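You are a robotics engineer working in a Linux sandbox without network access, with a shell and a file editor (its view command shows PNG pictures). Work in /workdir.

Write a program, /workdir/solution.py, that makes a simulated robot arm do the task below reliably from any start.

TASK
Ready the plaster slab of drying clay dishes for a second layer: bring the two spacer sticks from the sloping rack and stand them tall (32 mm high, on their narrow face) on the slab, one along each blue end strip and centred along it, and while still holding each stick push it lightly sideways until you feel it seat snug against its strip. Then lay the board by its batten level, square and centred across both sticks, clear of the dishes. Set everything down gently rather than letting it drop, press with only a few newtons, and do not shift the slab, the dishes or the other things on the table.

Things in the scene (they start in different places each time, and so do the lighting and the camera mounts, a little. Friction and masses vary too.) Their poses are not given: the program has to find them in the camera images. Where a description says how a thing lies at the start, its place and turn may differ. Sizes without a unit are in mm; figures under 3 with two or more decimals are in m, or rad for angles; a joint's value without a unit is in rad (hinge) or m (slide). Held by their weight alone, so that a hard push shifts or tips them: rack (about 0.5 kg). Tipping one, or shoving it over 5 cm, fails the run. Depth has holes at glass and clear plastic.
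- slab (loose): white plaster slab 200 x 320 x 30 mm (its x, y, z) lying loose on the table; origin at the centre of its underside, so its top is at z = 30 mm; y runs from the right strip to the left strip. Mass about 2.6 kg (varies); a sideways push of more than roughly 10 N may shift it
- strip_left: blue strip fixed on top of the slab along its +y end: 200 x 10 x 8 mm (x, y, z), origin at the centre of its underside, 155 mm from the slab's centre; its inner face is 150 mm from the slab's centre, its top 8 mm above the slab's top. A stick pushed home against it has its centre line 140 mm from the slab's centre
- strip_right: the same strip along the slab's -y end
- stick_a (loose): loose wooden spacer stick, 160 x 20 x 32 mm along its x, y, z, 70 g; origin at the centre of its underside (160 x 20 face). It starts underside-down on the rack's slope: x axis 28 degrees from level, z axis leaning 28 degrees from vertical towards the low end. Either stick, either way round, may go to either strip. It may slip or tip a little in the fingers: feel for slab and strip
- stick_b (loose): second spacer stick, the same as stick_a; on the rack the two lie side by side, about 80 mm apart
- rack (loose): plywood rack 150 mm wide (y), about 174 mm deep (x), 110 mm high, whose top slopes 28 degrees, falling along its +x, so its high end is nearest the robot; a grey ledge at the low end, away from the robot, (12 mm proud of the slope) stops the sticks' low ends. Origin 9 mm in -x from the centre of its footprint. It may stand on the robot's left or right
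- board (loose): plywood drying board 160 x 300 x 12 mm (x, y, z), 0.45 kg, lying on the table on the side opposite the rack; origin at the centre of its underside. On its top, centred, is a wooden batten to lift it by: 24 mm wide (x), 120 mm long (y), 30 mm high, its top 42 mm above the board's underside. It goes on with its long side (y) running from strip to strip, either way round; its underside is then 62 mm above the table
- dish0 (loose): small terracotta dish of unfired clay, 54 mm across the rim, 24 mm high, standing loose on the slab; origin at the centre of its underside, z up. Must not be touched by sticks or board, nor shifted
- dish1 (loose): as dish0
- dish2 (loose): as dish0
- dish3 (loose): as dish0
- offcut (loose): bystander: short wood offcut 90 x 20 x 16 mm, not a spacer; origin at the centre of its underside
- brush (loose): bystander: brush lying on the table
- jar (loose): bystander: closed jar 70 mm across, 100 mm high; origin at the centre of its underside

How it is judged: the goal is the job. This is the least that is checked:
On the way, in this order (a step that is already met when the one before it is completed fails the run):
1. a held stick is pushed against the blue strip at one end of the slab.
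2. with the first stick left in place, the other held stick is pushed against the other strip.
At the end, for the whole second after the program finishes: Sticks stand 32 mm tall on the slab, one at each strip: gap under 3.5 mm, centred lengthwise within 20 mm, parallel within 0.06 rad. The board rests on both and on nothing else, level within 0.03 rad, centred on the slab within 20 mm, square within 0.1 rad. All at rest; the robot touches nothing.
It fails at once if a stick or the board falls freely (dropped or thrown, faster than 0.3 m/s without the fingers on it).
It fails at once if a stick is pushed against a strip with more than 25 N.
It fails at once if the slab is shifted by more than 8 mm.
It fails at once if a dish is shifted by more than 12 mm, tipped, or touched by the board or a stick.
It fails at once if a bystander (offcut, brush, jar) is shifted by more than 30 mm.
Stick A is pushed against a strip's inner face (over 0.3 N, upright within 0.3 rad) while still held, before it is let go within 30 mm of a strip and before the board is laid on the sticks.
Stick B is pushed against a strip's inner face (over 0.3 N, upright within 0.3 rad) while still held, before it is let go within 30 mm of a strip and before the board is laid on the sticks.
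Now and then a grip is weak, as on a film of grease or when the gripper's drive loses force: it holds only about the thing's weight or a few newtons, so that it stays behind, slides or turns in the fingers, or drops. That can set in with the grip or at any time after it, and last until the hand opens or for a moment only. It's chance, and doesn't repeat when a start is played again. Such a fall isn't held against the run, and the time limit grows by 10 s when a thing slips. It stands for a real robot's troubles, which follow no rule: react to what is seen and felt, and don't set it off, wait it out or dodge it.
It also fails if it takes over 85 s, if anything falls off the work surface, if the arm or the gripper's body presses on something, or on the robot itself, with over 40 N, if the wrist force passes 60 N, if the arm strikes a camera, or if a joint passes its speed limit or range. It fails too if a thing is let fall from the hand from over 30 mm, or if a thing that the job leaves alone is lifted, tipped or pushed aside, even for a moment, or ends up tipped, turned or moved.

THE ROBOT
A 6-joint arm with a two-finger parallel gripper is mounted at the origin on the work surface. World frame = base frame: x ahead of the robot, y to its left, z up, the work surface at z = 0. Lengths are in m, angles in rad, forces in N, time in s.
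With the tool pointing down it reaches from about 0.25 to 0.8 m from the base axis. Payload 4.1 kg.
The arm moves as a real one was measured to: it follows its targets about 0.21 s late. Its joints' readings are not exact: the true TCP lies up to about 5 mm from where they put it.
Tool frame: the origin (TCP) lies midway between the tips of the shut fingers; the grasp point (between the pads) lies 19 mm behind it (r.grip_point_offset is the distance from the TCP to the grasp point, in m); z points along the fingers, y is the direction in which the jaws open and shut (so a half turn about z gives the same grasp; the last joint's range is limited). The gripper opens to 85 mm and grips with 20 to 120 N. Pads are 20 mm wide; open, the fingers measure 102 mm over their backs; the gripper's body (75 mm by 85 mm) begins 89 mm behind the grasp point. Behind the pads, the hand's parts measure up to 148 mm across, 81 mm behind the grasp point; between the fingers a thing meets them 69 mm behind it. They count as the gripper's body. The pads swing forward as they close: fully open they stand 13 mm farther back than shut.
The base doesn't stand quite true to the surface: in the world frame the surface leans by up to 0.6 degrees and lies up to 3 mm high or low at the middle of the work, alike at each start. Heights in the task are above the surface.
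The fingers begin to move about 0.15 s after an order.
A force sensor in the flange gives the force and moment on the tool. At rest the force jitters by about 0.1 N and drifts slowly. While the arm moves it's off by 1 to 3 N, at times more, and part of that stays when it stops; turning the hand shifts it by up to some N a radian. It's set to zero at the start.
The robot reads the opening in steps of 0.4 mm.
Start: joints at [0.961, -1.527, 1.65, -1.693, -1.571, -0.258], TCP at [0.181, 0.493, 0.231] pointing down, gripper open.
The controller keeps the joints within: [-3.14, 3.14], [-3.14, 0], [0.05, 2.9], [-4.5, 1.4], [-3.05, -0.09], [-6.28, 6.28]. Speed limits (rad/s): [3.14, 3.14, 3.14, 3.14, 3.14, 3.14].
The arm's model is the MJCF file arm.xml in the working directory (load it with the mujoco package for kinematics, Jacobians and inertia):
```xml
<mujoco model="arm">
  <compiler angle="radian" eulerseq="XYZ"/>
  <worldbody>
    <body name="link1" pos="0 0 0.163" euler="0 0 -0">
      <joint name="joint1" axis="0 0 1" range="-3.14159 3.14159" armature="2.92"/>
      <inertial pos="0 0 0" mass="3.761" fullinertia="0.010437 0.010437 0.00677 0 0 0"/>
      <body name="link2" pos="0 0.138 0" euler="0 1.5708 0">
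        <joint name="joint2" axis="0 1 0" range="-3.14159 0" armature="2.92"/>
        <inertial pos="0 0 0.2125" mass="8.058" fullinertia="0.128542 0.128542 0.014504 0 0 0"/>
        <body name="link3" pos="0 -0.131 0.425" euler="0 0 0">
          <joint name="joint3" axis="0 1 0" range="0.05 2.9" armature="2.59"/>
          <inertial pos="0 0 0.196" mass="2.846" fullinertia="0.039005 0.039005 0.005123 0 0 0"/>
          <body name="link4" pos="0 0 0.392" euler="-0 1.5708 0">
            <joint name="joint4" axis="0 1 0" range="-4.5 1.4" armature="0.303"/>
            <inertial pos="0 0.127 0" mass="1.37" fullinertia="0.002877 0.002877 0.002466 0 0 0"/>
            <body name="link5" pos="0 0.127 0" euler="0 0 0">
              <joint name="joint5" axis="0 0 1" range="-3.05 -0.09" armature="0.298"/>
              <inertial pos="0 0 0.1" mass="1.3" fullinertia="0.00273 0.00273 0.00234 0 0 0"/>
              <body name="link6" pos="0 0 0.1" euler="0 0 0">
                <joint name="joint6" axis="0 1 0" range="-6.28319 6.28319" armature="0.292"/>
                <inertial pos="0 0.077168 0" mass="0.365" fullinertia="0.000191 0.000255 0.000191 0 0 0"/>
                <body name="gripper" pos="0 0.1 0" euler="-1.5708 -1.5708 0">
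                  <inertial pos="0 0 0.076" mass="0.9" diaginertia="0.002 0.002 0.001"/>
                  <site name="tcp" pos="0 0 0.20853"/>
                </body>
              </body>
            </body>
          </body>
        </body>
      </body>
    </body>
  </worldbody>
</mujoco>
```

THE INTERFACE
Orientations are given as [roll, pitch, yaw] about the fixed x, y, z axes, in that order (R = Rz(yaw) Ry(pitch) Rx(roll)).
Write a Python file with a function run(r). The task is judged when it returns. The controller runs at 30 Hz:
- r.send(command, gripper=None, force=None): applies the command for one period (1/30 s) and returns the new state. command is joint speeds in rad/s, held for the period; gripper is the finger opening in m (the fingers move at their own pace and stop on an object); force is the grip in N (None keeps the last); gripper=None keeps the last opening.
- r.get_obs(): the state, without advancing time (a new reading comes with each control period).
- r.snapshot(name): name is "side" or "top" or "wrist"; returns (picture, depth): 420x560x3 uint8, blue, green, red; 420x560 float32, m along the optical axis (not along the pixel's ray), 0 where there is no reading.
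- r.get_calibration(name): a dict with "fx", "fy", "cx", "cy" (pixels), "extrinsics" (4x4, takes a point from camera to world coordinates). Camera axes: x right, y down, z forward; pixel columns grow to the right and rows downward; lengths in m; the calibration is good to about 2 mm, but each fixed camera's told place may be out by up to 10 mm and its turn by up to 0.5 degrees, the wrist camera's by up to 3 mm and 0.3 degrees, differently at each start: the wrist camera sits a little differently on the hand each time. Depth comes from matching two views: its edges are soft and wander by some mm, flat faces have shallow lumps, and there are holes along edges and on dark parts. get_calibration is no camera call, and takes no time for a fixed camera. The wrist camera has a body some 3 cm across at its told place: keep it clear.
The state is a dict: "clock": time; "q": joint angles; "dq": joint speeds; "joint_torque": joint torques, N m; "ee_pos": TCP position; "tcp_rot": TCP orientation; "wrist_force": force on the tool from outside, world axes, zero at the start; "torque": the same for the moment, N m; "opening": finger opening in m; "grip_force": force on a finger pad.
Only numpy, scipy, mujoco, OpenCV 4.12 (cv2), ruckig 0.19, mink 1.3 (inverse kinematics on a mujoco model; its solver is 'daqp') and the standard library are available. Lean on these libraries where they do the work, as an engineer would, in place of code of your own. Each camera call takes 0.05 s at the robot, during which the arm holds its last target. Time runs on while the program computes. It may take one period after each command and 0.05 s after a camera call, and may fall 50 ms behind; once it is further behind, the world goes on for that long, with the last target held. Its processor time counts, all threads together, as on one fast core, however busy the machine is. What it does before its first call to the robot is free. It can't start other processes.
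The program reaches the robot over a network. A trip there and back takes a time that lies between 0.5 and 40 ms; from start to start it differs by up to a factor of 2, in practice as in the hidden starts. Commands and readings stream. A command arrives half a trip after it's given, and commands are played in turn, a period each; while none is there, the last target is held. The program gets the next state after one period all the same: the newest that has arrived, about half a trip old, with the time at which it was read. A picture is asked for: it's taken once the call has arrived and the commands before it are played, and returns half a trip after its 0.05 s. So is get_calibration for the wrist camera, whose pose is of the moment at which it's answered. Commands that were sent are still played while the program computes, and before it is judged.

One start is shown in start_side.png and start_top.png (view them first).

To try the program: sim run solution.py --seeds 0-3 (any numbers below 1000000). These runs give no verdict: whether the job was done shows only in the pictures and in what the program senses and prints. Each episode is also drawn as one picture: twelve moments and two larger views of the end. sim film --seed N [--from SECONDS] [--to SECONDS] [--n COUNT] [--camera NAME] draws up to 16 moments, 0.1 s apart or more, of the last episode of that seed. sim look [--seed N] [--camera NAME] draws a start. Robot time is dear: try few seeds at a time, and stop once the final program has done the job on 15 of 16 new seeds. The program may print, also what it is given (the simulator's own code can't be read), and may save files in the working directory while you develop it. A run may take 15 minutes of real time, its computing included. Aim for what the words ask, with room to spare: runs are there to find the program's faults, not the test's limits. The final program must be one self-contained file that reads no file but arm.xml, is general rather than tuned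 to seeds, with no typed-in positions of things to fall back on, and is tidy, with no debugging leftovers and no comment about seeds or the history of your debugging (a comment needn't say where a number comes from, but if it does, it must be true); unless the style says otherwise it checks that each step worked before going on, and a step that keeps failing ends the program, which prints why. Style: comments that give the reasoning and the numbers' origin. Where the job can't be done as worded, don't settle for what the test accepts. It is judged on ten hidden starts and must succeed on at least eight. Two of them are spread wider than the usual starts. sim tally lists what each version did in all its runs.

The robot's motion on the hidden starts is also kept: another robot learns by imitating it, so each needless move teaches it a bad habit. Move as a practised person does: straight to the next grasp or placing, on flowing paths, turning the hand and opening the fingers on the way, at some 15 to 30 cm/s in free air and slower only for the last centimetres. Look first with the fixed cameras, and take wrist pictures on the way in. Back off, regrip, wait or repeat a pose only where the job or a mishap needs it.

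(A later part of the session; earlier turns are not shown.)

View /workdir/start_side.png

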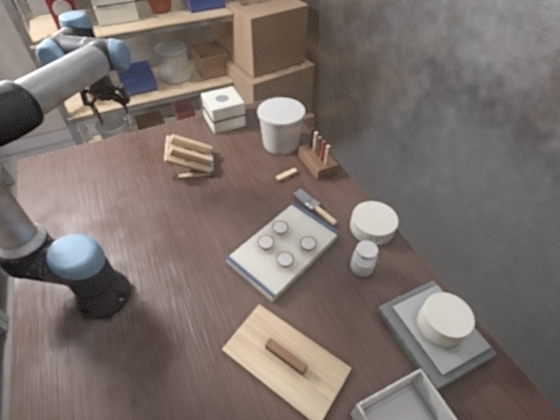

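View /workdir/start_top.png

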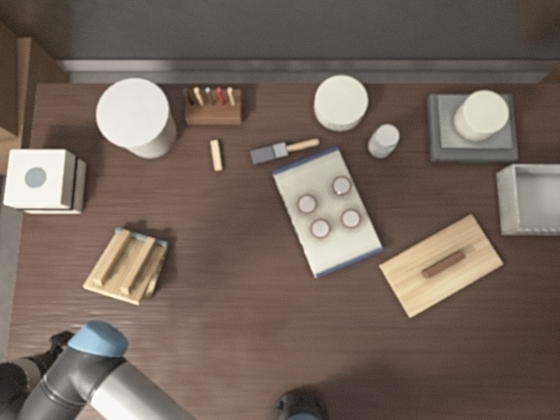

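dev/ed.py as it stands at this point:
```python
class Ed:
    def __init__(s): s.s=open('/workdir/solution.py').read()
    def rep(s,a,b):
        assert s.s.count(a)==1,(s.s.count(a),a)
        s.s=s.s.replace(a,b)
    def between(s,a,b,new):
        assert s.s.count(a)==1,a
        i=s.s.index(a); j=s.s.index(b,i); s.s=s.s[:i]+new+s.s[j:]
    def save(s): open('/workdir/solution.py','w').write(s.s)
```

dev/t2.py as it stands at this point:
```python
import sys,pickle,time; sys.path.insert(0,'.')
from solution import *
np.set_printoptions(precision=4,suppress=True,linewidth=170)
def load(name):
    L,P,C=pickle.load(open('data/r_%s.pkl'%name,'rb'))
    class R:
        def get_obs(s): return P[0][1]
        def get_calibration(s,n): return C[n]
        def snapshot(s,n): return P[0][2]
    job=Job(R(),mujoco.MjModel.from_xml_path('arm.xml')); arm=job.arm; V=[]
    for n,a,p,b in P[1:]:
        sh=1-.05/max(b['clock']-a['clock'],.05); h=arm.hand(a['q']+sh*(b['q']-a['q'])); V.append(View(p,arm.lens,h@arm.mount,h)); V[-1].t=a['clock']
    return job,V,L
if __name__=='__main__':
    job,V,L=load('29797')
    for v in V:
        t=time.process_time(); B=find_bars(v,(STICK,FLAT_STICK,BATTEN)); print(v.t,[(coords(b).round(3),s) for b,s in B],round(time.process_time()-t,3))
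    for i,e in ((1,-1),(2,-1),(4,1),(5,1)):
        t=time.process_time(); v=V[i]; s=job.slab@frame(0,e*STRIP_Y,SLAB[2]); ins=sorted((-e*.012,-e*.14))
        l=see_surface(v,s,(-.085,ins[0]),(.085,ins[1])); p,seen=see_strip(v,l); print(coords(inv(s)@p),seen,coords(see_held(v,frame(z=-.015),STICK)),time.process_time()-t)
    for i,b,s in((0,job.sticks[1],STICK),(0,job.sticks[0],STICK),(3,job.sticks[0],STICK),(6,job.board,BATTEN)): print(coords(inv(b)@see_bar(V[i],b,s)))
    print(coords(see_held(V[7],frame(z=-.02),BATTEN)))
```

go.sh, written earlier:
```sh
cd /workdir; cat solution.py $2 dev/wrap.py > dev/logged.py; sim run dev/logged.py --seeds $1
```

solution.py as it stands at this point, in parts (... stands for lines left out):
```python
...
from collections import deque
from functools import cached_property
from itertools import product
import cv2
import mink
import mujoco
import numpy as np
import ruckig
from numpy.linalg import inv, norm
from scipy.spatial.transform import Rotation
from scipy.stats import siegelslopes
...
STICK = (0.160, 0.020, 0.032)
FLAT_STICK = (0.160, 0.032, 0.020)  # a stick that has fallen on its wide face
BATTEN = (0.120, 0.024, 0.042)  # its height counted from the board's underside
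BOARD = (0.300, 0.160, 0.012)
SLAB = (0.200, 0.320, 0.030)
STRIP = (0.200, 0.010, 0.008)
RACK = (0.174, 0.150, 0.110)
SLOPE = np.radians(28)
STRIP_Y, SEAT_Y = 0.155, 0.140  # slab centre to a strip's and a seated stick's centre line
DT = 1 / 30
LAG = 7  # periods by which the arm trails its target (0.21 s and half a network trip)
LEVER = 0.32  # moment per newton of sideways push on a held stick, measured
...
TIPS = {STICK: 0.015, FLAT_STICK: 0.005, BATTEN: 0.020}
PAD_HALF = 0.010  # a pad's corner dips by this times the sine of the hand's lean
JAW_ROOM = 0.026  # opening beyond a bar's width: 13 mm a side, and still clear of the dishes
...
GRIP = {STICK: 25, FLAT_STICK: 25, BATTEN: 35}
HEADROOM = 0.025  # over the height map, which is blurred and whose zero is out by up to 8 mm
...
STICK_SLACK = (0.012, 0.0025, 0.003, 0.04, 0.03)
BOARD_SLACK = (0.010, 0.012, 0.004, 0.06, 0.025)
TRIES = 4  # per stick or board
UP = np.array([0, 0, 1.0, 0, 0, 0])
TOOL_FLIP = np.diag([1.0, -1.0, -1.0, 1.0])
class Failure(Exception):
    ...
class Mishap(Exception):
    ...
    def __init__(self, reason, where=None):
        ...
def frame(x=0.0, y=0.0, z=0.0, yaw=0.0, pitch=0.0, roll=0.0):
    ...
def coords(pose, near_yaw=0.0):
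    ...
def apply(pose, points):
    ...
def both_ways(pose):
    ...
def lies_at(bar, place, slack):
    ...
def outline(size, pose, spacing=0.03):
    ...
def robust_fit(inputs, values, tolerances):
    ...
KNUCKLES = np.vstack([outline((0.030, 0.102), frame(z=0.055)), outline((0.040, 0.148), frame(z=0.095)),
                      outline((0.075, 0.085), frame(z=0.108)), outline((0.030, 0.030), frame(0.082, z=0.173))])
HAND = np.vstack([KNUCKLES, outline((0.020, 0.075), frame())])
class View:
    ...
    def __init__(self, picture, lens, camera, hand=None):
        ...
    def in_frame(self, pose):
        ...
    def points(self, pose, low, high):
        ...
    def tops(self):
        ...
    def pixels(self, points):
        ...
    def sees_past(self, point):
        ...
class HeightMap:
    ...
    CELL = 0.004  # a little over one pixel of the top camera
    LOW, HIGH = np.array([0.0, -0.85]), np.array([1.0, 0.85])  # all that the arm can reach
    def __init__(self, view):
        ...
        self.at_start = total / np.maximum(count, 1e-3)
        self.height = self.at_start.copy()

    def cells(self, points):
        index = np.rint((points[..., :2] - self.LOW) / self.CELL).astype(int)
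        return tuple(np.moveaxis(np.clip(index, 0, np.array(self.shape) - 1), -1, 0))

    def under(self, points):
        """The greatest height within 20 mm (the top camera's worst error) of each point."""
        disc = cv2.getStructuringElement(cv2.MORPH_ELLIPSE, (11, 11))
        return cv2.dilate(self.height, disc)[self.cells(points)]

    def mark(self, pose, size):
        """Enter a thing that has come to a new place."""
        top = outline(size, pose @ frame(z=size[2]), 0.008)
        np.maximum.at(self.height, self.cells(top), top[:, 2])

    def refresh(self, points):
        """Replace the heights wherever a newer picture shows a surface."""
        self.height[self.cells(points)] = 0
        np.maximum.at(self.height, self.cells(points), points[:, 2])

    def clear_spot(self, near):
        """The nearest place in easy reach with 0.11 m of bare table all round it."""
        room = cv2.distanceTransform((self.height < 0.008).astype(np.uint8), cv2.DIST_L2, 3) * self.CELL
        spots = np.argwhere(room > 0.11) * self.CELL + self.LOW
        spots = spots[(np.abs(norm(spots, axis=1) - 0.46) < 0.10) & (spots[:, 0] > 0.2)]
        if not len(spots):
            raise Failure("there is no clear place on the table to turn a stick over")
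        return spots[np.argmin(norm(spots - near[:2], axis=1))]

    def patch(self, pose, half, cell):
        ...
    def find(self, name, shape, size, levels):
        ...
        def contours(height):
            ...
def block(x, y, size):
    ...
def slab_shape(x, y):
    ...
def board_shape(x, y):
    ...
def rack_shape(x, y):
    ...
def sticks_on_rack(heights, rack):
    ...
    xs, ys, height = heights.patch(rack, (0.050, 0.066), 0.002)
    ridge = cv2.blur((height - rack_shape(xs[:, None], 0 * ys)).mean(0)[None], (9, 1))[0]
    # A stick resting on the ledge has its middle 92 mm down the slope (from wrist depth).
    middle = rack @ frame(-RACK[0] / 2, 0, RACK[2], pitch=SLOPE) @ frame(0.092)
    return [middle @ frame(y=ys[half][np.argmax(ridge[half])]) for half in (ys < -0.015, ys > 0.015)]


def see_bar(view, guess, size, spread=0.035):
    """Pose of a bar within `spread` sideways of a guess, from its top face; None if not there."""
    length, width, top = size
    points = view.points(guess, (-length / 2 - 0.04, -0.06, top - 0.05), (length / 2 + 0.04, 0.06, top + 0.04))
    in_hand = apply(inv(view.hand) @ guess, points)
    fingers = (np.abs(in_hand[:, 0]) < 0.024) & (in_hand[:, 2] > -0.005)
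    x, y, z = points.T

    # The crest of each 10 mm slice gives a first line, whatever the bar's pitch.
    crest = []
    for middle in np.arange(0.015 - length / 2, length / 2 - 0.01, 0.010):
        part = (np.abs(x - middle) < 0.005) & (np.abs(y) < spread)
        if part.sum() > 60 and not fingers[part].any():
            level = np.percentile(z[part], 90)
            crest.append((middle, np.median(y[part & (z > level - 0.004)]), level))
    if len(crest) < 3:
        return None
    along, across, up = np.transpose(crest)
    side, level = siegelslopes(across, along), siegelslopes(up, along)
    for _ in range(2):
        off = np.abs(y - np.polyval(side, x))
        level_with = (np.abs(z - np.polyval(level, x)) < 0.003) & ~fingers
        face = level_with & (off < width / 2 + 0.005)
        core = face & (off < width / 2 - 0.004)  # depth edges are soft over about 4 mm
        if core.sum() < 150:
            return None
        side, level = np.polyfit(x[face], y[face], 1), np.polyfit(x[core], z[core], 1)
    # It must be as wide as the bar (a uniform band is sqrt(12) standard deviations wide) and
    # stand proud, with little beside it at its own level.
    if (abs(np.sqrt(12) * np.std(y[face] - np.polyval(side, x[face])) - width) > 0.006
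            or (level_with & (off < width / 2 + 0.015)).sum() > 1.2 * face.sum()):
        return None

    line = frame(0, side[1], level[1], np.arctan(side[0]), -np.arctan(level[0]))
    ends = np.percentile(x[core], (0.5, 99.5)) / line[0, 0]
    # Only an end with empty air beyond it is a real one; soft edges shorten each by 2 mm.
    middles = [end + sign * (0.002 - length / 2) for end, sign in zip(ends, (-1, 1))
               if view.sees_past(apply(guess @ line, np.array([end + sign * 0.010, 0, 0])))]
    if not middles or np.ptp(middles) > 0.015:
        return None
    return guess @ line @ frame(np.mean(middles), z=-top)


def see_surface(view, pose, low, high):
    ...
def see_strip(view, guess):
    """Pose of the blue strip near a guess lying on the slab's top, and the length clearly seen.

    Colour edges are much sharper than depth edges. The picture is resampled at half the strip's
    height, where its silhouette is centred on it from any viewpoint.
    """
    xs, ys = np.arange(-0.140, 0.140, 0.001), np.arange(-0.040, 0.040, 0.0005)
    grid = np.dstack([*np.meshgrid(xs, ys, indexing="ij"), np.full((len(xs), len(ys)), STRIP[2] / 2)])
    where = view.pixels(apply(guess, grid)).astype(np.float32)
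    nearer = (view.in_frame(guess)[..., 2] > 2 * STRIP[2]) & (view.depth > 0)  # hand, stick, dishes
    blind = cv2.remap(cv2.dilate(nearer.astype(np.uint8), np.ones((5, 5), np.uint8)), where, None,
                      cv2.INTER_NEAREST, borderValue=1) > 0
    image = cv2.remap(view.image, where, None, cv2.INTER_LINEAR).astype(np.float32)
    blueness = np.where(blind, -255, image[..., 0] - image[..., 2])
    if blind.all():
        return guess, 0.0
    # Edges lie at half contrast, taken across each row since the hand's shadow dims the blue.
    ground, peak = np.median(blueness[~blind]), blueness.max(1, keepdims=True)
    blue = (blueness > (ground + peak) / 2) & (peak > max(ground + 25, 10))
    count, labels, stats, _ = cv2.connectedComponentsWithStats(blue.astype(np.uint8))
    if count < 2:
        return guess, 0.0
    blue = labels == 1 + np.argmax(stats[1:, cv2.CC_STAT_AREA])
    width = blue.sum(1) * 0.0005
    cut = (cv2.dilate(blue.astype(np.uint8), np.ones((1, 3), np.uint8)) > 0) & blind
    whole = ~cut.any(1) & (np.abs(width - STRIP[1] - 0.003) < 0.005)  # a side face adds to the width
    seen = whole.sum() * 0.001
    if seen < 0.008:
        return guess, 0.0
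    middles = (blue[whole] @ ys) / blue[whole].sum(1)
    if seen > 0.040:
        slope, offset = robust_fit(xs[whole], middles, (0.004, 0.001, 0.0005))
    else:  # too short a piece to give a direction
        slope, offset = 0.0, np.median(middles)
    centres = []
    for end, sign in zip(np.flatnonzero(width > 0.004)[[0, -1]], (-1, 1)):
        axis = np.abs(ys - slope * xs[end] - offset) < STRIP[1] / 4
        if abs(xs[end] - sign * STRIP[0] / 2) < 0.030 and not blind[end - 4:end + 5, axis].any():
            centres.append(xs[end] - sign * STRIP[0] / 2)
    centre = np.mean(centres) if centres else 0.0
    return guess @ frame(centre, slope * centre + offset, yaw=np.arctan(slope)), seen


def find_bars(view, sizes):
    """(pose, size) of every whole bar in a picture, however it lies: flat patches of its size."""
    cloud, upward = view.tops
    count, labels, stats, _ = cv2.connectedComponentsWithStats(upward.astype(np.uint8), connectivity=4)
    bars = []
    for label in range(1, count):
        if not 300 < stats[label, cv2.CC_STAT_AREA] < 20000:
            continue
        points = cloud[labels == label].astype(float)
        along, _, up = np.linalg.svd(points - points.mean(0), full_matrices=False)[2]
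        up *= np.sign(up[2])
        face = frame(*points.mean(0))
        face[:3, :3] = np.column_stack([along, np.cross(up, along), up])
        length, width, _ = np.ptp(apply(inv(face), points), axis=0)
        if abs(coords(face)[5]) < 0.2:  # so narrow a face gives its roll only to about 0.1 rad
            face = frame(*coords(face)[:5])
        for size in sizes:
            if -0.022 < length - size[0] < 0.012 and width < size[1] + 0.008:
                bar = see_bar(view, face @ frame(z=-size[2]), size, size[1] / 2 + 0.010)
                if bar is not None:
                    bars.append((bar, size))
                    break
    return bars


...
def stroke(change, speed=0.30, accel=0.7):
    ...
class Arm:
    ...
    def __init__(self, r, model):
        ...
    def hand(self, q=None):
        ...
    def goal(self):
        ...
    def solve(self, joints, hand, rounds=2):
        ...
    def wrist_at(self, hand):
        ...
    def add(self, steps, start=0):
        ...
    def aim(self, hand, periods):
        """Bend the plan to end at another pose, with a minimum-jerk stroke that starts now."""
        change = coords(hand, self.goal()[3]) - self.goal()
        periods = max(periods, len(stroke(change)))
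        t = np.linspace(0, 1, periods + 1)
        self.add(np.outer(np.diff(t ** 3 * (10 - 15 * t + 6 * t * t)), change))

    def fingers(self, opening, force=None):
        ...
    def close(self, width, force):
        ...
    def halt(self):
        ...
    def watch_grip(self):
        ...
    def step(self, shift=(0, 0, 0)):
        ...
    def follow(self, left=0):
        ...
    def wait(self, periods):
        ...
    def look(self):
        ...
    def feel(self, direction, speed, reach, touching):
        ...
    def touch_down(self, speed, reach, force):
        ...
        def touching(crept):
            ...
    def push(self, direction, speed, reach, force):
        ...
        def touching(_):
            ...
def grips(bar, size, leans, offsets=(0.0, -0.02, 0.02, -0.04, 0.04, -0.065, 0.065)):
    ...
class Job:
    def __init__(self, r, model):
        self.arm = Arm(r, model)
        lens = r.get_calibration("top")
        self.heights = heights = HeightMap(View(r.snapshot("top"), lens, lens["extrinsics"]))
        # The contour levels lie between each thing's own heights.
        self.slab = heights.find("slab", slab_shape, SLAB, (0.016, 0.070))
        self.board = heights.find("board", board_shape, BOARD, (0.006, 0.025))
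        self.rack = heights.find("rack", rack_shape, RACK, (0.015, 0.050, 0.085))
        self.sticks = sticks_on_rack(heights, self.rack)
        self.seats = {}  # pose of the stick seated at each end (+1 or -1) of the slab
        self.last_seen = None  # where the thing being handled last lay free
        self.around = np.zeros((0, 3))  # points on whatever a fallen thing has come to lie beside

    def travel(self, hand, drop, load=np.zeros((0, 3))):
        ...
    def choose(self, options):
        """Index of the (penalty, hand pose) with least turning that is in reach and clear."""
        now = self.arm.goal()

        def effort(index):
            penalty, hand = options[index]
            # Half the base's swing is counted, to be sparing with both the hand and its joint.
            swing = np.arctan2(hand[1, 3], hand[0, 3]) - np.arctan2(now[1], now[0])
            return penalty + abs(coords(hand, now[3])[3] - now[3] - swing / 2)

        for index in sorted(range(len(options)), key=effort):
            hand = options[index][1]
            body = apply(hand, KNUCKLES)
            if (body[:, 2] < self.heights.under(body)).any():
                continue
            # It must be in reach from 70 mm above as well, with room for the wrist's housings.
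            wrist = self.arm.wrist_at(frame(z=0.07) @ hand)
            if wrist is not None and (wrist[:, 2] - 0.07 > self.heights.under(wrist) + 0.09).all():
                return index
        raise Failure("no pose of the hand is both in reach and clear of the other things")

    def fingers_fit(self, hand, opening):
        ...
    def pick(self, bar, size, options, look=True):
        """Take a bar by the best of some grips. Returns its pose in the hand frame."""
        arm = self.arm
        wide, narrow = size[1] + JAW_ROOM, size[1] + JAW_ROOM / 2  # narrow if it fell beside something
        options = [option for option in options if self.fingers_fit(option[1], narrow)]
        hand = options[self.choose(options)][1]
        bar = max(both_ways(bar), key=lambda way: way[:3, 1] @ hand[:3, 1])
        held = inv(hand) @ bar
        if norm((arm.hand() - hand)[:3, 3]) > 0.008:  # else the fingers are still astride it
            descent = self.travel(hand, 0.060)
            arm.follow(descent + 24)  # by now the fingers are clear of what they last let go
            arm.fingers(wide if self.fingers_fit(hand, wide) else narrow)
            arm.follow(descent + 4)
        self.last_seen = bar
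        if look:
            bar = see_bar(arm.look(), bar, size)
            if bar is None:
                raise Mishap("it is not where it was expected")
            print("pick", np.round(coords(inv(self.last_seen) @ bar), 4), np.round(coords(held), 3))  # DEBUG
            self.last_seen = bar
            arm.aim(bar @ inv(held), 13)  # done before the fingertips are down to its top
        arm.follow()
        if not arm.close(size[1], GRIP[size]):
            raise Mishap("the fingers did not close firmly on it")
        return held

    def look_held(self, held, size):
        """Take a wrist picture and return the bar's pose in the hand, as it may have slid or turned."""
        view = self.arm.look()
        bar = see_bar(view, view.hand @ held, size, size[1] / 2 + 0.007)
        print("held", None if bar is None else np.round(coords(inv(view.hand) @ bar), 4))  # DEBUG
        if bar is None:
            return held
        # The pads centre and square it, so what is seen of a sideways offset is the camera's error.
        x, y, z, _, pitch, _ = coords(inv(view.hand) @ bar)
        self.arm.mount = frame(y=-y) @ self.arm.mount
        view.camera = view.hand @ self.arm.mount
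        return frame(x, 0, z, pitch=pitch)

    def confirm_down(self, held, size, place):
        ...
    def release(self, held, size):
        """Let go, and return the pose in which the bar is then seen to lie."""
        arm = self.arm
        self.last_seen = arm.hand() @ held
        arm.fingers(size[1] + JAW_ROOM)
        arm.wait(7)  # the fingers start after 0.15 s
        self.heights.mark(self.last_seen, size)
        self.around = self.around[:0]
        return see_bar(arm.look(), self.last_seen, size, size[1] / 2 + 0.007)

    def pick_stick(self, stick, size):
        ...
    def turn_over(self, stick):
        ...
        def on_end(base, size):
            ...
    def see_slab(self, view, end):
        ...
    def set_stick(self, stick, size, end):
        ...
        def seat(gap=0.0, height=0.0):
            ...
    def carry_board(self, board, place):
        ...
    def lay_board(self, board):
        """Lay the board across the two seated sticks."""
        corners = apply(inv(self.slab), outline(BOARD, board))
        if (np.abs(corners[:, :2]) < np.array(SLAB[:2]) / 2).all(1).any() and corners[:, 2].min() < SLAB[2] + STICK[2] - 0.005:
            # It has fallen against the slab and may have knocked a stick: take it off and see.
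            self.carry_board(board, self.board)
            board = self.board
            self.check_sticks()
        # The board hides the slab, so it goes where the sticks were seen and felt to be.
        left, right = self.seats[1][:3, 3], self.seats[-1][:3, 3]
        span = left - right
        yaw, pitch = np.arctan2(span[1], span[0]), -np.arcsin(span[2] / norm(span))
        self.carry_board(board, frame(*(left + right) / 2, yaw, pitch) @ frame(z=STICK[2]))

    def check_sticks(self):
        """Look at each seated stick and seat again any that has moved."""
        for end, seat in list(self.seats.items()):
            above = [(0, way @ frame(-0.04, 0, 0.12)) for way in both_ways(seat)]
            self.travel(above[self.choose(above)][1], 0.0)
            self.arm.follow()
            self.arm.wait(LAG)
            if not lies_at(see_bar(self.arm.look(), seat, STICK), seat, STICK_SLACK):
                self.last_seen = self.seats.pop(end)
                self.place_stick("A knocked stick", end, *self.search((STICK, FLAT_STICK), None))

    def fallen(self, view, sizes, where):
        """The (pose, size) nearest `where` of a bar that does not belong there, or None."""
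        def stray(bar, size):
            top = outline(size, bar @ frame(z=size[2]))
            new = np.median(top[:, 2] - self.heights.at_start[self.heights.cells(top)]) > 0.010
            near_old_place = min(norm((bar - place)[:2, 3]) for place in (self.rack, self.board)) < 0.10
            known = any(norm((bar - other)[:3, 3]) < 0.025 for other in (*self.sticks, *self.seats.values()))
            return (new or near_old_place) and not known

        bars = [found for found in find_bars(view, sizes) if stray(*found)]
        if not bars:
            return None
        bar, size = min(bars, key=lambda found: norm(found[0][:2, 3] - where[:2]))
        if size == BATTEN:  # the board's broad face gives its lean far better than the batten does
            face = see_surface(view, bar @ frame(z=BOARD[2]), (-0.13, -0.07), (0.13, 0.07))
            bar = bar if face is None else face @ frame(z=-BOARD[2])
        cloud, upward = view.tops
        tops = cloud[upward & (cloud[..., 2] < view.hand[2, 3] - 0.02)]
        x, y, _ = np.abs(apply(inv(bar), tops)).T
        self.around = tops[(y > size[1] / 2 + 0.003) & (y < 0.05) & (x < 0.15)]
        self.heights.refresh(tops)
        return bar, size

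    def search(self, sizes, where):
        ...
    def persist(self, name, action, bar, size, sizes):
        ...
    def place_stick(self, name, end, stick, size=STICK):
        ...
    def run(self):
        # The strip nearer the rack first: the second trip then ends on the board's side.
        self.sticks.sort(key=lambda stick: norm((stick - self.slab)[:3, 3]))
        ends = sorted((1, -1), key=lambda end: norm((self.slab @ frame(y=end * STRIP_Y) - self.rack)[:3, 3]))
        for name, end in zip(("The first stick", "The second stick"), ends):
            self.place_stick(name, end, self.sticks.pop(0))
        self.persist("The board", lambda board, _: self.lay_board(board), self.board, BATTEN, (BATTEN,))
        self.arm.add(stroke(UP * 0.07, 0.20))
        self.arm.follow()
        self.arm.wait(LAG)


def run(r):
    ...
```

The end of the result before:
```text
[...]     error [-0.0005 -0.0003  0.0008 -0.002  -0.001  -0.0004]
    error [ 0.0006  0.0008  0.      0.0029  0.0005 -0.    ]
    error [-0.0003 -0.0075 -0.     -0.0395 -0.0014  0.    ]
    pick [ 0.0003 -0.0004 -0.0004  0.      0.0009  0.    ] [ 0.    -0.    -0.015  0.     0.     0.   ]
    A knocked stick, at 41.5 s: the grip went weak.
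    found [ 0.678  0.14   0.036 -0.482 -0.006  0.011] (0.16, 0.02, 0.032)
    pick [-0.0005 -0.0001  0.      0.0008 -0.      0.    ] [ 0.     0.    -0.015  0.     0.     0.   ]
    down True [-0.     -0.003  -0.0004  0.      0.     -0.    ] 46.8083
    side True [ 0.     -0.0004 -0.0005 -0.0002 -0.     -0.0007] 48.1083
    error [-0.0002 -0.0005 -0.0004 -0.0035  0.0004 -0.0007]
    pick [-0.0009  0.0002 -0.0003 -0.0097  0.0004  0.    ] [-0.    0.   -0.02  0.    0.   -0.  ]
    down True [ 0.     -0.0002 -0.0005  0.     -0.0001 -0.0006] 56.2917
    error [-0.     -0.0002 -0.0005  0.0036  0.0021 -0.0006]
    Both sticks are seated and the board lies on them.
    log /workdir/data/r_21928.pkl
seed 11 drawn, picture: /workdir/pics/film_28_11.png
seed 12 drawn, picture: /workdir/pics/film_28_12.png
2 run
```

```bash
cd /workdir; python - <<'E'
import sys; sys.path.insert(0,'dev')
from ed import Ed
e=Ed()
e.between("    def under(","    def mark(",'''    def under(self, points, margin=0.020):
        """The greatest height within a margin of each point; by default the top camera's worst error."""
        across = 2 * round(margin / self.CELL) + 1
        return cv2.dilate(self.height, cv2.getStructuringElement(cv2.MORPH_ELLIPSE, (across, across)))[self.cells(points)]

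''')
e.between("    def refresh(","    def clear_spot",'''    def refresh(self, view):
        """Replace the heights wherever a wrist picture shows a surface, and return its points."""
        cloud, upward = view.tops
        points = cloud[upward & (cloud[..., 2] < view.hand[2, 3] - 0.02)]  # not the hand itself
        self.height[self.cells(points)] = 0
        np.maximum.at(self.height, self.cells(points), points[:, 2])
        return points

''')
e.rep('''        cloud, upward = view.tops
        tops = cloud[upward & (cloud[..., 2] < view.hand[2, 3] - 0.02)]
''','''        tops = self.heights.refresh(view)
''')
e.rep("        self.heights.refresh(tops)\n","")
e.between("        for index in sorted(range","        raise Failure(\"no pose",'''        ranked = sorted(range(len(options)), key=effort)
        for margin, index in product((0.012, 0.0), ranked):  # a tight fit only if nothing else will do
            hand = options[index][1]
            body = apply(hand, KNUCKLES)
            if (body[:, 2] < self.heights.under(body, margin)).any():
                continue
            # It must be in reach from 70 mm above as well, with 90 mm for the wrist's housings.
            wrist = self.arm.wrist_at(frame(z=0.07) @ hand)
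            if wrist is not None and (wrist[:, 2] - 0.07 > self.heights.under(wrist) + 0.09).all():
                return index
''')
e.between("def see_bar(","    length, width, top",'''def see_bar(view, guess, size, at_hand=False):
    """Pose of a bar near a guess, from its top face; None if it is not there.

    It is sought 35 mm to either side, which is under half the sticks' spacing on the rack. A bar
    at_hand, between the fingers, is well known sideways and may have both its ends hidden.
    """
''')
e.rep("    length, width, top = size\n","    length, width, top = size\n    spread = width / 2 + 0.007 if at_hand else 0.035\n")
e.rep('''    if not middles or np.ptp''','''    if at_hand and not middles:
        middles = [0.0]
    if not middles or np.ptp''')
e.rep("size, size[1] / 2 + 0.010)","size)")
e.rep("view.hand @ held, size, size[1] / 2 + 0.007)","view.hand @ held, size, at_hand=True)")
e.rep("self.last_seen, size, size[1] / 2 + 0.007)","self.last_seen, size, at_hand=True)")
e.between("    centres = []\n","    centre = np.mean(centres)",'''    # A real end has the drop off the slab beyond it; others are made by glare or by the hand.
    centres = [end - sign * STRIP[0] / 2 for end, sign in zip(xs[width > 0.004][[0, -1]], (-1, 1))
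               if abs(end - sign * STRIP[0] / 2) < 0.030
               and view.sees_past(apply(guess, np.array([end + sign * 0.006, slope * end + offset, STRIP[2] / 2])))]
''')
e.rep("descent = self.travel(hand, 0.060)","descent = self.travel(hand, 0.070)")
e.rep("            arm.follow(descent + 4)\n","            arm.follow(descent + 8)\n")
e.rep("arm.follow(descent + 24)","arm.follow(descent + 26)")
e.rep("arm.aim(bar @ inv(held), 13)","arm.aim(bar @ inv(held), 12)")
e.rep("len(stroke(change)))","len(stroke(change, accel=2.0)))  # a large change needs longer")
e.between("        corners = apply(inv(self.slab)","    def check_sticks",'''        # The board hides the slab, so it goes where the sticks were seen to be.
        left, right = self.seats[1][:3, 3], self.seats[-1][:3, 3]
        span = left - right
        yaw, pitch = np.arctan2(span[1], span[0]), -np.arcsin(span[2] / norm(span))
        place = frame(*(left + right) / 2, yaw, pitch) @ frame(z=STICK[2])
        if lies_at(board, place, BOARD_SLACK):  # it slipped only as it was being set down
            return
        if (np.abs(apply(inv(self.slab), outline(BOARD, board))[:, :2]) < np.array(SLAB[:2]) / 2).all(1).any():
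            # It has come down badly on the slab and may have knocked a stick: take it off and see.
            self.sticks_in_doubt = True
            self.carry_board(board, self.board)
            board = self.board
        if self.sticks_in_doubt:
            self.check_sticks()
        self.carry_board(board, place)

''')
e.rep('''            if not lies_at(see_bar(self.arm.look(), seat, STICK), seat, STICK_SLACK):
''','''            self.heights.refresh(self.arm.look())
            if not lies_at(see_bar(self.arm.view, seat, STICK), seat, STICK_SLACK):
''')
e.rep('''*self.search((STICK, FLAT_STICK), None))
''','''*self.search((STICK, FLAT_STICK), None))
        self.sticks_in_doubt = False
''')
e.rep("        self.last_seen = None  #","        self.sticks_in_doubt = False\n        self.last_seen = None  #")
e.rep("        self.arm.add(stroke(UP * 0.07, 0.20))\n","        self.arm.add(stroke(UP * max(0.15 - self.arm.goal()[2], 0), 0.20))  # some 45 mm clear of the batten\n")
e.save()
E
cat > dev/stats.py <<'E'
import sys; sys.path.insert(0,'dev')
from t2 import *
from scipy.spatial.transform import Rotation as Ro
for n in sys.argv[1:]:
    job,V,L=load(n); g=lambda k:np.array([l[k] for l in L]); t=g('clock'); p=g('ee_pos'); gf=g('grip_force'); R=Ro.from_euler('xyz',g('tcp_rot')).as_matrix()
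    on=np.flatnonzero((gf[1:]>5)&(gf[:-1]<=5))+1; off=np.flatnonzero((gf[1:]<.3)&(gf[:-1]>=.3))
    lat=[]
    for i in on:
        j=i
        while j>0 and p[j,2]-p[i,2]<.028: j-=1
        lat.append(round((p[j]-p[i])@R[i][:,1]*1e3,1))
    H=job.heights; tall=np.argwhere(H.at_start>.09)*H.CELL+H.LOW; b=outline(BOARD,job.board,.005)[:,:2]
    from scipy.spatial import cKDTree
    F=g('wrist_force'); M=g('torque')
    pk=[(round(float((F[max(i-75,0):i,2]).max()-np.median(F[i-95:i-80,2])),1)) for i in off]
    print(n,'lat@entry',np.array(lat),'board-tall %.3f'%cKDTree(tall).query(b)[0].min(),'zmax %.2f'%p[len(p)*3//4:,2].max(),'Fz',pk,'gaps',np.diff(t).max().round(3),'vmax',np.linalg.norm(np.gradient(p,t,axis=0),axis=1).max().round(2))
E
sh dev/go.sh 13-20 | grep -v -E '^    (held|strip|pick|error \[.*-0.0[3-9])' | tee dev/out.txt; python dev/stats.py $(grep -o 'r_[0-9]*' dev/out.txt | cut -c3-) | grep -v -E '^(strip|error)'
```

```text
seed 13: ran (30.96 s, 0.17 s of it while the program computed)
  peaks (forces smoothed over 0.04 s; joint_speed as a share of its limit): {'wrist_N': 7.19, 'joint_speed': 0.4}
  printed:
    The first stick, at 3.6 s: it is not where it was expected.
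    found [ 0.541 -0.303  0.062 -0.429  0.479  0.004] (0.16, 0.02, 0.032)
    down True [-0.      0.003   0.0001 -0.      0.     -0.    ] 10.0083
    side True [ 0.     -0.0001  0.0001  0.0002 -0.0002  0.0007] 11.475
    error [-0.      0.0003  0.0001 -0.0024 -0.0005  0.0007]
    down True [-0.     -0.003   0.0001 -0.      0.     -0.    ] 19.4583
    side True [ 0.0001 -0.0003  0.0001 -0.0001 -0.0002 -0.0007] 20.7917
    error [-0.0009 -0.0005  0.0002 -0.0021  0.0004 -0.0007]
    down True [-0.     -0.0002  0.0004 -0.     -0.     -0.0007] 28.2417
    error [ 0.0003 -0.0004  0.0002 -0.0057 -0.0025 -0.0007]
    Both sticks are seated and the board lies on them.
    log /workdir/data/r_38602.pkl
seed 14: ran (48.03 s, 0.25 s of it while the program computed)
  peaks (forces smoothed over 0.04 s; joint_speed as a share of its limit): {'wrist_N': 7.0, 'joint_speed': 0.48}
  printed:
    down True [-0.     -0.003  -0.0004  0.      0.     -0.    ] 7.6
    side True [ 0.0001 -0.0007 -0.0004 -0.0001 -0.0002 -0.0007] 8.8333
    error [-0.     -0.001  -0.0004  0.0049  0.0013 -0.0007]
    down True [-0.      0.003  -0.0004  0.      0.     -0.    ] 17.0417
    side True [ 0.      0.0006 -0.0005  0.0004 -0.0002  0.0006] 18.3083
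    error [-0.0001  0.0006 -0.0005 -0.0027  0.0002  0.0006]
    error [-3.998e-01  9.130e-02 -6.430e-02 -1.245e+00  1.000e-03 -3.100e-03]
    down True [ 0.      0.0002 -0.0005  0.     -0.0001  0.0005] 26.3917
    The board, at 26.7 s: it does not lie level and centred.
    found [ 5.580e-01  8.000e-03  6.500e-02  1.414e+00 -2.000e-03  1.000e-03] (0.12, 0.024, 0.042)
    down True [-0.0001  0.0003 -0.0002 -0.      0.0002  0.001 ] 32.7167
    error [ 0.0003  0.0005 -0.0002  0.0034 -0.0066  0.001 ]
    error [-0.0002 -0.0004  0.      0.0067  0.0002 -0.    ]
    error [ 0.      0.0008 -0.0001 -0.006  -0.      0.    ]
    down True [ 0.      0.0002 -0.0001  0.     -0.0001  0.0008] 45.2333
    error [ 0.0001  0.0005 -0.0005  0.0115  0.0013  0.0008]
    Both sticks are seated and the board lies on them.
    log /workdir/data/r_34988.pkl
seed 15: ran (31.85 s, 0.18 s of it while the program computed)
  peaks (forces smoothed over 0.04 s; joint_speed as a share of its limit): {'wrist_N': 6.65, 'joint_speed': 0.41}
  printed:
    The first stick, at 3.5 s: the grip went weak.
    found [ 0.462  0.407  0.066  0.005  0.485 -0.   ] (0.16, 0.02, 0.032)
    down True [-0.     -0.003  -0.0001  0.      0.      0.    ] 9.7167
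    side True [-0.     -0.0005 -0.     -0.     -0.     -0.0008] 10.9833
    error [ 0.0004 -0.0006 -0.0001 -0.0002 -0.0002 -0.0008]
    down True [ 0.      0.003   0.0005  0.     -0.     -0.0001] 20.5083
    side True [0.     0.0001 0.0005 0.     0.     0.0004] 21.875
    error [-0.0001  0.0005  0.0005 -0.0026  0.0012  0.0004]
    error [-2.1400e-02  3.0530e-01 -6.5700e-02 -2.4445e+00  3.0000e-04  3.0000e-04]
    down True [-0.0002 -0.0001  0.0005 -0.      0.0008 -0.0001] 29.1417
    error [-0.0002 -0.0001  0.0002 -0.001   0.0002 -0.0001]
    Both sticks are seated and the board lies on them.
    log /workdir/data/r_13994.pkl
seed 16: ran (32.34 s, 0.14 s of it while the program computed)
  peaks (forces smoothed over 0.04 s; joint_speed as a share of its limit): {'wrist_N': 6.67, 'joint_speed': 0.36}
  printed:
    The first stick, at 3.8 s: it is not where it was expected.
    found [ 0.503 -0.376  0.064  0.004  0.484 -0.001] (0.16, 0.02, 0.032)
    down True [-0.      0.003   0.0003  0.      0.     -0.    ] 10.5167
    side True [ 0.0001 -0.0002  0.0003  0.0002 -0.0002  0.0008] 12.05
    error [-0.     -0.      0.0003 -0.0006  0.0001  0.0008]
    down True [-0.     -0.003  -0.0002  0.      0.0001 -0.    ] 21.1583
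    side True [ 0.0001 -0.0004 -0.0002 -0.     -0.0002 -0.0006] 22.4583
    error [-0.     -0.0005 -0.0002 -0.0019  0.0002 -0.0006]
    down True [-0.      0.0002  0.0004  0.      0.0001  0.0005] 29.6417
    error [-0.0004  0.0003  0.0001 -0.0102  0.0046  0.0005]
    Both sticks are seated and the board lies on them.
    log /workdir/data/r_12374.pkl
seed 17: ran (47.91 s, 0.23 s of it while the program computed)
  peaks (forces smoothed over 0.04 s; joint_speed as a share of its limit): {'wrist_N': 6.51, 'joint_speed': 0.61}
  printed:
    The first stick, at 3.4 s: the grip went weak.
    found [0.405 0.382 0.064 0.522 0.478 0.002] (0.16, 0.02, 0.032)
    down True [-0.     -0.003   0.0004  0.     -0.     -0.    ] 8.575
    side True [ 0.0001  0.      0.0004 -0.0003 -0.0001 -0.0007] 10.0417
    error [ 0.0005 -0.0003  0.0003 -0.0024 -0.0005 -0.0007]
    down True [-0.      0.003   0.0004  0.      0.0001  0.    ] 17.9917
    side True [ 0.      0.0003  0.0004  0.0004 -0.0001  0.0007] 19.3583
    error [ 0.      0.0004  0.0003 -0.0038 -0.0004  0.0007]
    down True [-0.      0.0002  0.0004  0.      0.      0.0005] 26.8417
    The board, at 27.2 s: it does not lie level and centred.
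    found [ 5.060e-01  9.700e-02  6.600e-02  1.275e+00 -4.000e-03  1.000e-03] (0.12, 0.024, 0.042)
    down True [ 0.0001  0.0002  0.      0.     -0.0002  0.0007] 33.0917
    error [ 0.0002  0.0003 -0.     -0.0072 -0.0032  0.0007]
    error [-0.0072 -0.0004  0.0001 -0.0003 -0.0032 -0.    ]
    error [-0.0071  0.0001  0.0002  0.0029 -0.0024 -0.    ]
    down True [ 0.     -0.0002  0.0005  0.     -0.0001 -0.0006] 45.1417
    error [ 0.0001 -0.0002  0.0004 -0.0047  0.0015 -0.0006]
    Both sticks are seated and the board lies on them.
    log /workdir/data/r_40170.pkl
seed 18: ran (29.92 s, 0.27 s of it while the program computed)
  peaks (forces smoothed over 0.04 s; joint_speed as a share of its limit): {'wrist_N': 4.52, 'joint_speed': 0.3}
  printed:
    down True [-0.     -0.003  -0.0004  0.      0.     -0.    ] 7.5917
    side True [ 0.     -0.0002 -0.0004 -0.0001 -0.     -0.0005] 8.925
    error [ 0.0005  0.     -0.0005 -0.0041  0.0009 -0.0005]
    down True [-0.      0.003  -0.0002 -0.      0.     -0.    ] 17.0417
    side True [-0.     -0.0005 -0.0002  0.0003 -0.0001  0.0008] 18.6417
    error [ 0.0004  0.0001 -0.0002  0.0017  0.0007  0.0008]
    down True [ 0.     -0.0001 -0.0004  0.     -0.0001 -0.0002] 27.225
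    error [ 0.0001 -0.0002 -0.0003 -0.0015  0.0026 -0.0002]
    Both sticks are seated and the board lies on them.
    log /workdir/data/r_26175.pkl
seed 19: ran (28.87 s, 0.16 s of it while the program computed)
  peaks (forces smoothed over 0.04 s; joint_speed as a share of its limit): {'wrist_N': 7.35, 'joint_speed': 0.46}
  printed:
    down True [-0.     -0.003  -0.0003 -0.      0.      0.    ] 7.4417
    side True [ 0.0001 -0.002  -0.0002 -0.     -0.0002 -0.001 ] 8.275
    error [-0.     -0.0019 -0.0004  0.0041 -0.     -0.001 ]
    down True [-0.      0.003  -0.0004 -0.     -0.     -0.    ] 17.0917
    side True [ 0.     -0.0004 -0.0004  0.0003 -0.0001  0.0005] 18.6583
    error [-0.      0.0003 -0.0005 -0.0014  0.0005  0.0005]
    error [-2.1780e-01  2.0420e-01 -6.4100e-02 -2.1504e+00 -9.0000e-04 -1.4000e-03]
    down True [ 0.     -0.     -0.0003 -0.     -0.0001 -0.0001] 26.1417
    error [-0.0001 -0.0003 -0.0003  0.0327 -0.0048 -0.0001]
    Both sticks are seated and the board lies on them.
    log /workdir/data/r_39987.pkl
seed 20: ran (31.86 s, 0.21 s of it while the program computed)
  peaks (forces smoothed over 0.04 s; joint_speed as a share of its limit): {'wrist_N': 6.72, 'joint_speed': 0.43}
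  printed:
    The first stick, at 2.2 s: it is not where it was expected.
    found [ 0.523  0.217  0.065  0.389  0.482 -0.011] (0.16, 0.02, 0.032)
    down True [-0.     -0.003  -0.0001 -0.      0.      0.    ] 8.8667
    side True [-0.     -0.0011 -0.     -0.0003 -0.     -0.0007] 9.9333
    error [-0.     -0.0011 -0.0001  0.0009 -0.0005 -0.0007]
    The second stick, at 13.7 s: the grip went weak.
    found [ 0.492  0.295  0.065  0.392  0.482 -0.01 ] (0.16, 0.02, 0.032)
    down True [-0.      0.003  -0.0004 -0.      0.      0.    ] 20.075
    side True [ 0.     -0.0005 -0.0004  0.0001  0.0001  0.0004] 21.6417
    error [ 0.0005  0.0001 -0.0005  0.0025  0.0001  0.0004]
    error [-7.490e-02  2.253e-01 -6.560e-02  3.094e+00  3.500e-03 -2.000e-04]
    down True [-0.0001 -0.     -0.0003  0.      0.0004 -0.0001] 29.1083
    error [-0.0005 -0.0002 -0.0003 -0.0019  0.0015 -0.0001]
    Both sticks are seated and the board lies on them.
    log /workdir/data/r_36848.pkl
seed 13 drawn, picture: /workdir/pics/film_36_13.png
seed 14 drawn, picture: /workdir/pics/film_36_14.png
seed 15 drawn, picture: /workdir/pics/film_36_15.png
seed 16 drawn, picture: /workdir/pics/film_36_16.png
seed 17 drawn, picture: /workdir/pics/film_36_17.png
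seed 18 drawn, picture: /workdir/pics/film_36_18.png
seed 19 drawn, picture: /workdir/pics/film_36_19.png
seed 20 drawn, picture: /workdir/pics/film_36_20.png
8 run
38602 lat@entry [-0.2 -1.5 -0.3] board-tall 0.068 zmax 0.15 Fz [1.3, 2.7, 2.6, 5.6] gaps 0.108 vmax 0.3
34988 lat@entry [-2.2 -1.8 -2.  -0.3 -0.2] board-tall 0.133 zmax 0.17 Fz [3.4, 3.1, 8.2, 7.8, 5.5] gaps 0.208 vmax 0.3
13994 lat@entry [-0.6  0.6 -0.4 -0.6] board-tall 0.218 zmax 0.15 Fz [0.2, 3.7, 4.9, 2.2, 5.0] gaps 0.183 vmax 0.3
12374 lat@entry [0.5 0.6 1.1] board-tall 0.070 zmax 0.15 Fz [3.4, 2.9, 5.6] gaps 0.117 vmax 0.3
40170 lat@entry [-1.8 -2.5 -2.  -2.5  1.4 -0.1] board-tall 0.067 zmax 0.17 Fz [nan, 4.2, 3.6, 0.1, 7.5, 6.8, 5.5] gaps 0.217 vmax 0.3
26175 lat@entry [-0.9 -0.2 -0. ] board-tall 0.197 zmax 0.15 Fz [3.7, 3.8, 5.2] gaps 0.108 vmax 0.3
39987 lat@entry [-1.  -0.6 -2.1] board-tall 0.222 zmax 0.15 Fz [3.7, 3.9, 6.7] gaps 0.117 vmax 0.3
36848 lat@entry [0.5 1.6 1.4 0.3] board-tall 0.137 zmax 0.15 Fz [3.7, 3.7, 3.9, 6.5] gaps 0.208 vmax 0.3
numpy/_core/fromnumeric.py:3860: RuntimeWarning: Mean of empty slice.
  return _methods._mean(a, axis=axis, dtype=dtype,
numpy/_core/_methods.py:144: RuntimeWarning: invalid value encountered in scalar divide
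  ret = ret.dtype.type(ret / rcount)
```

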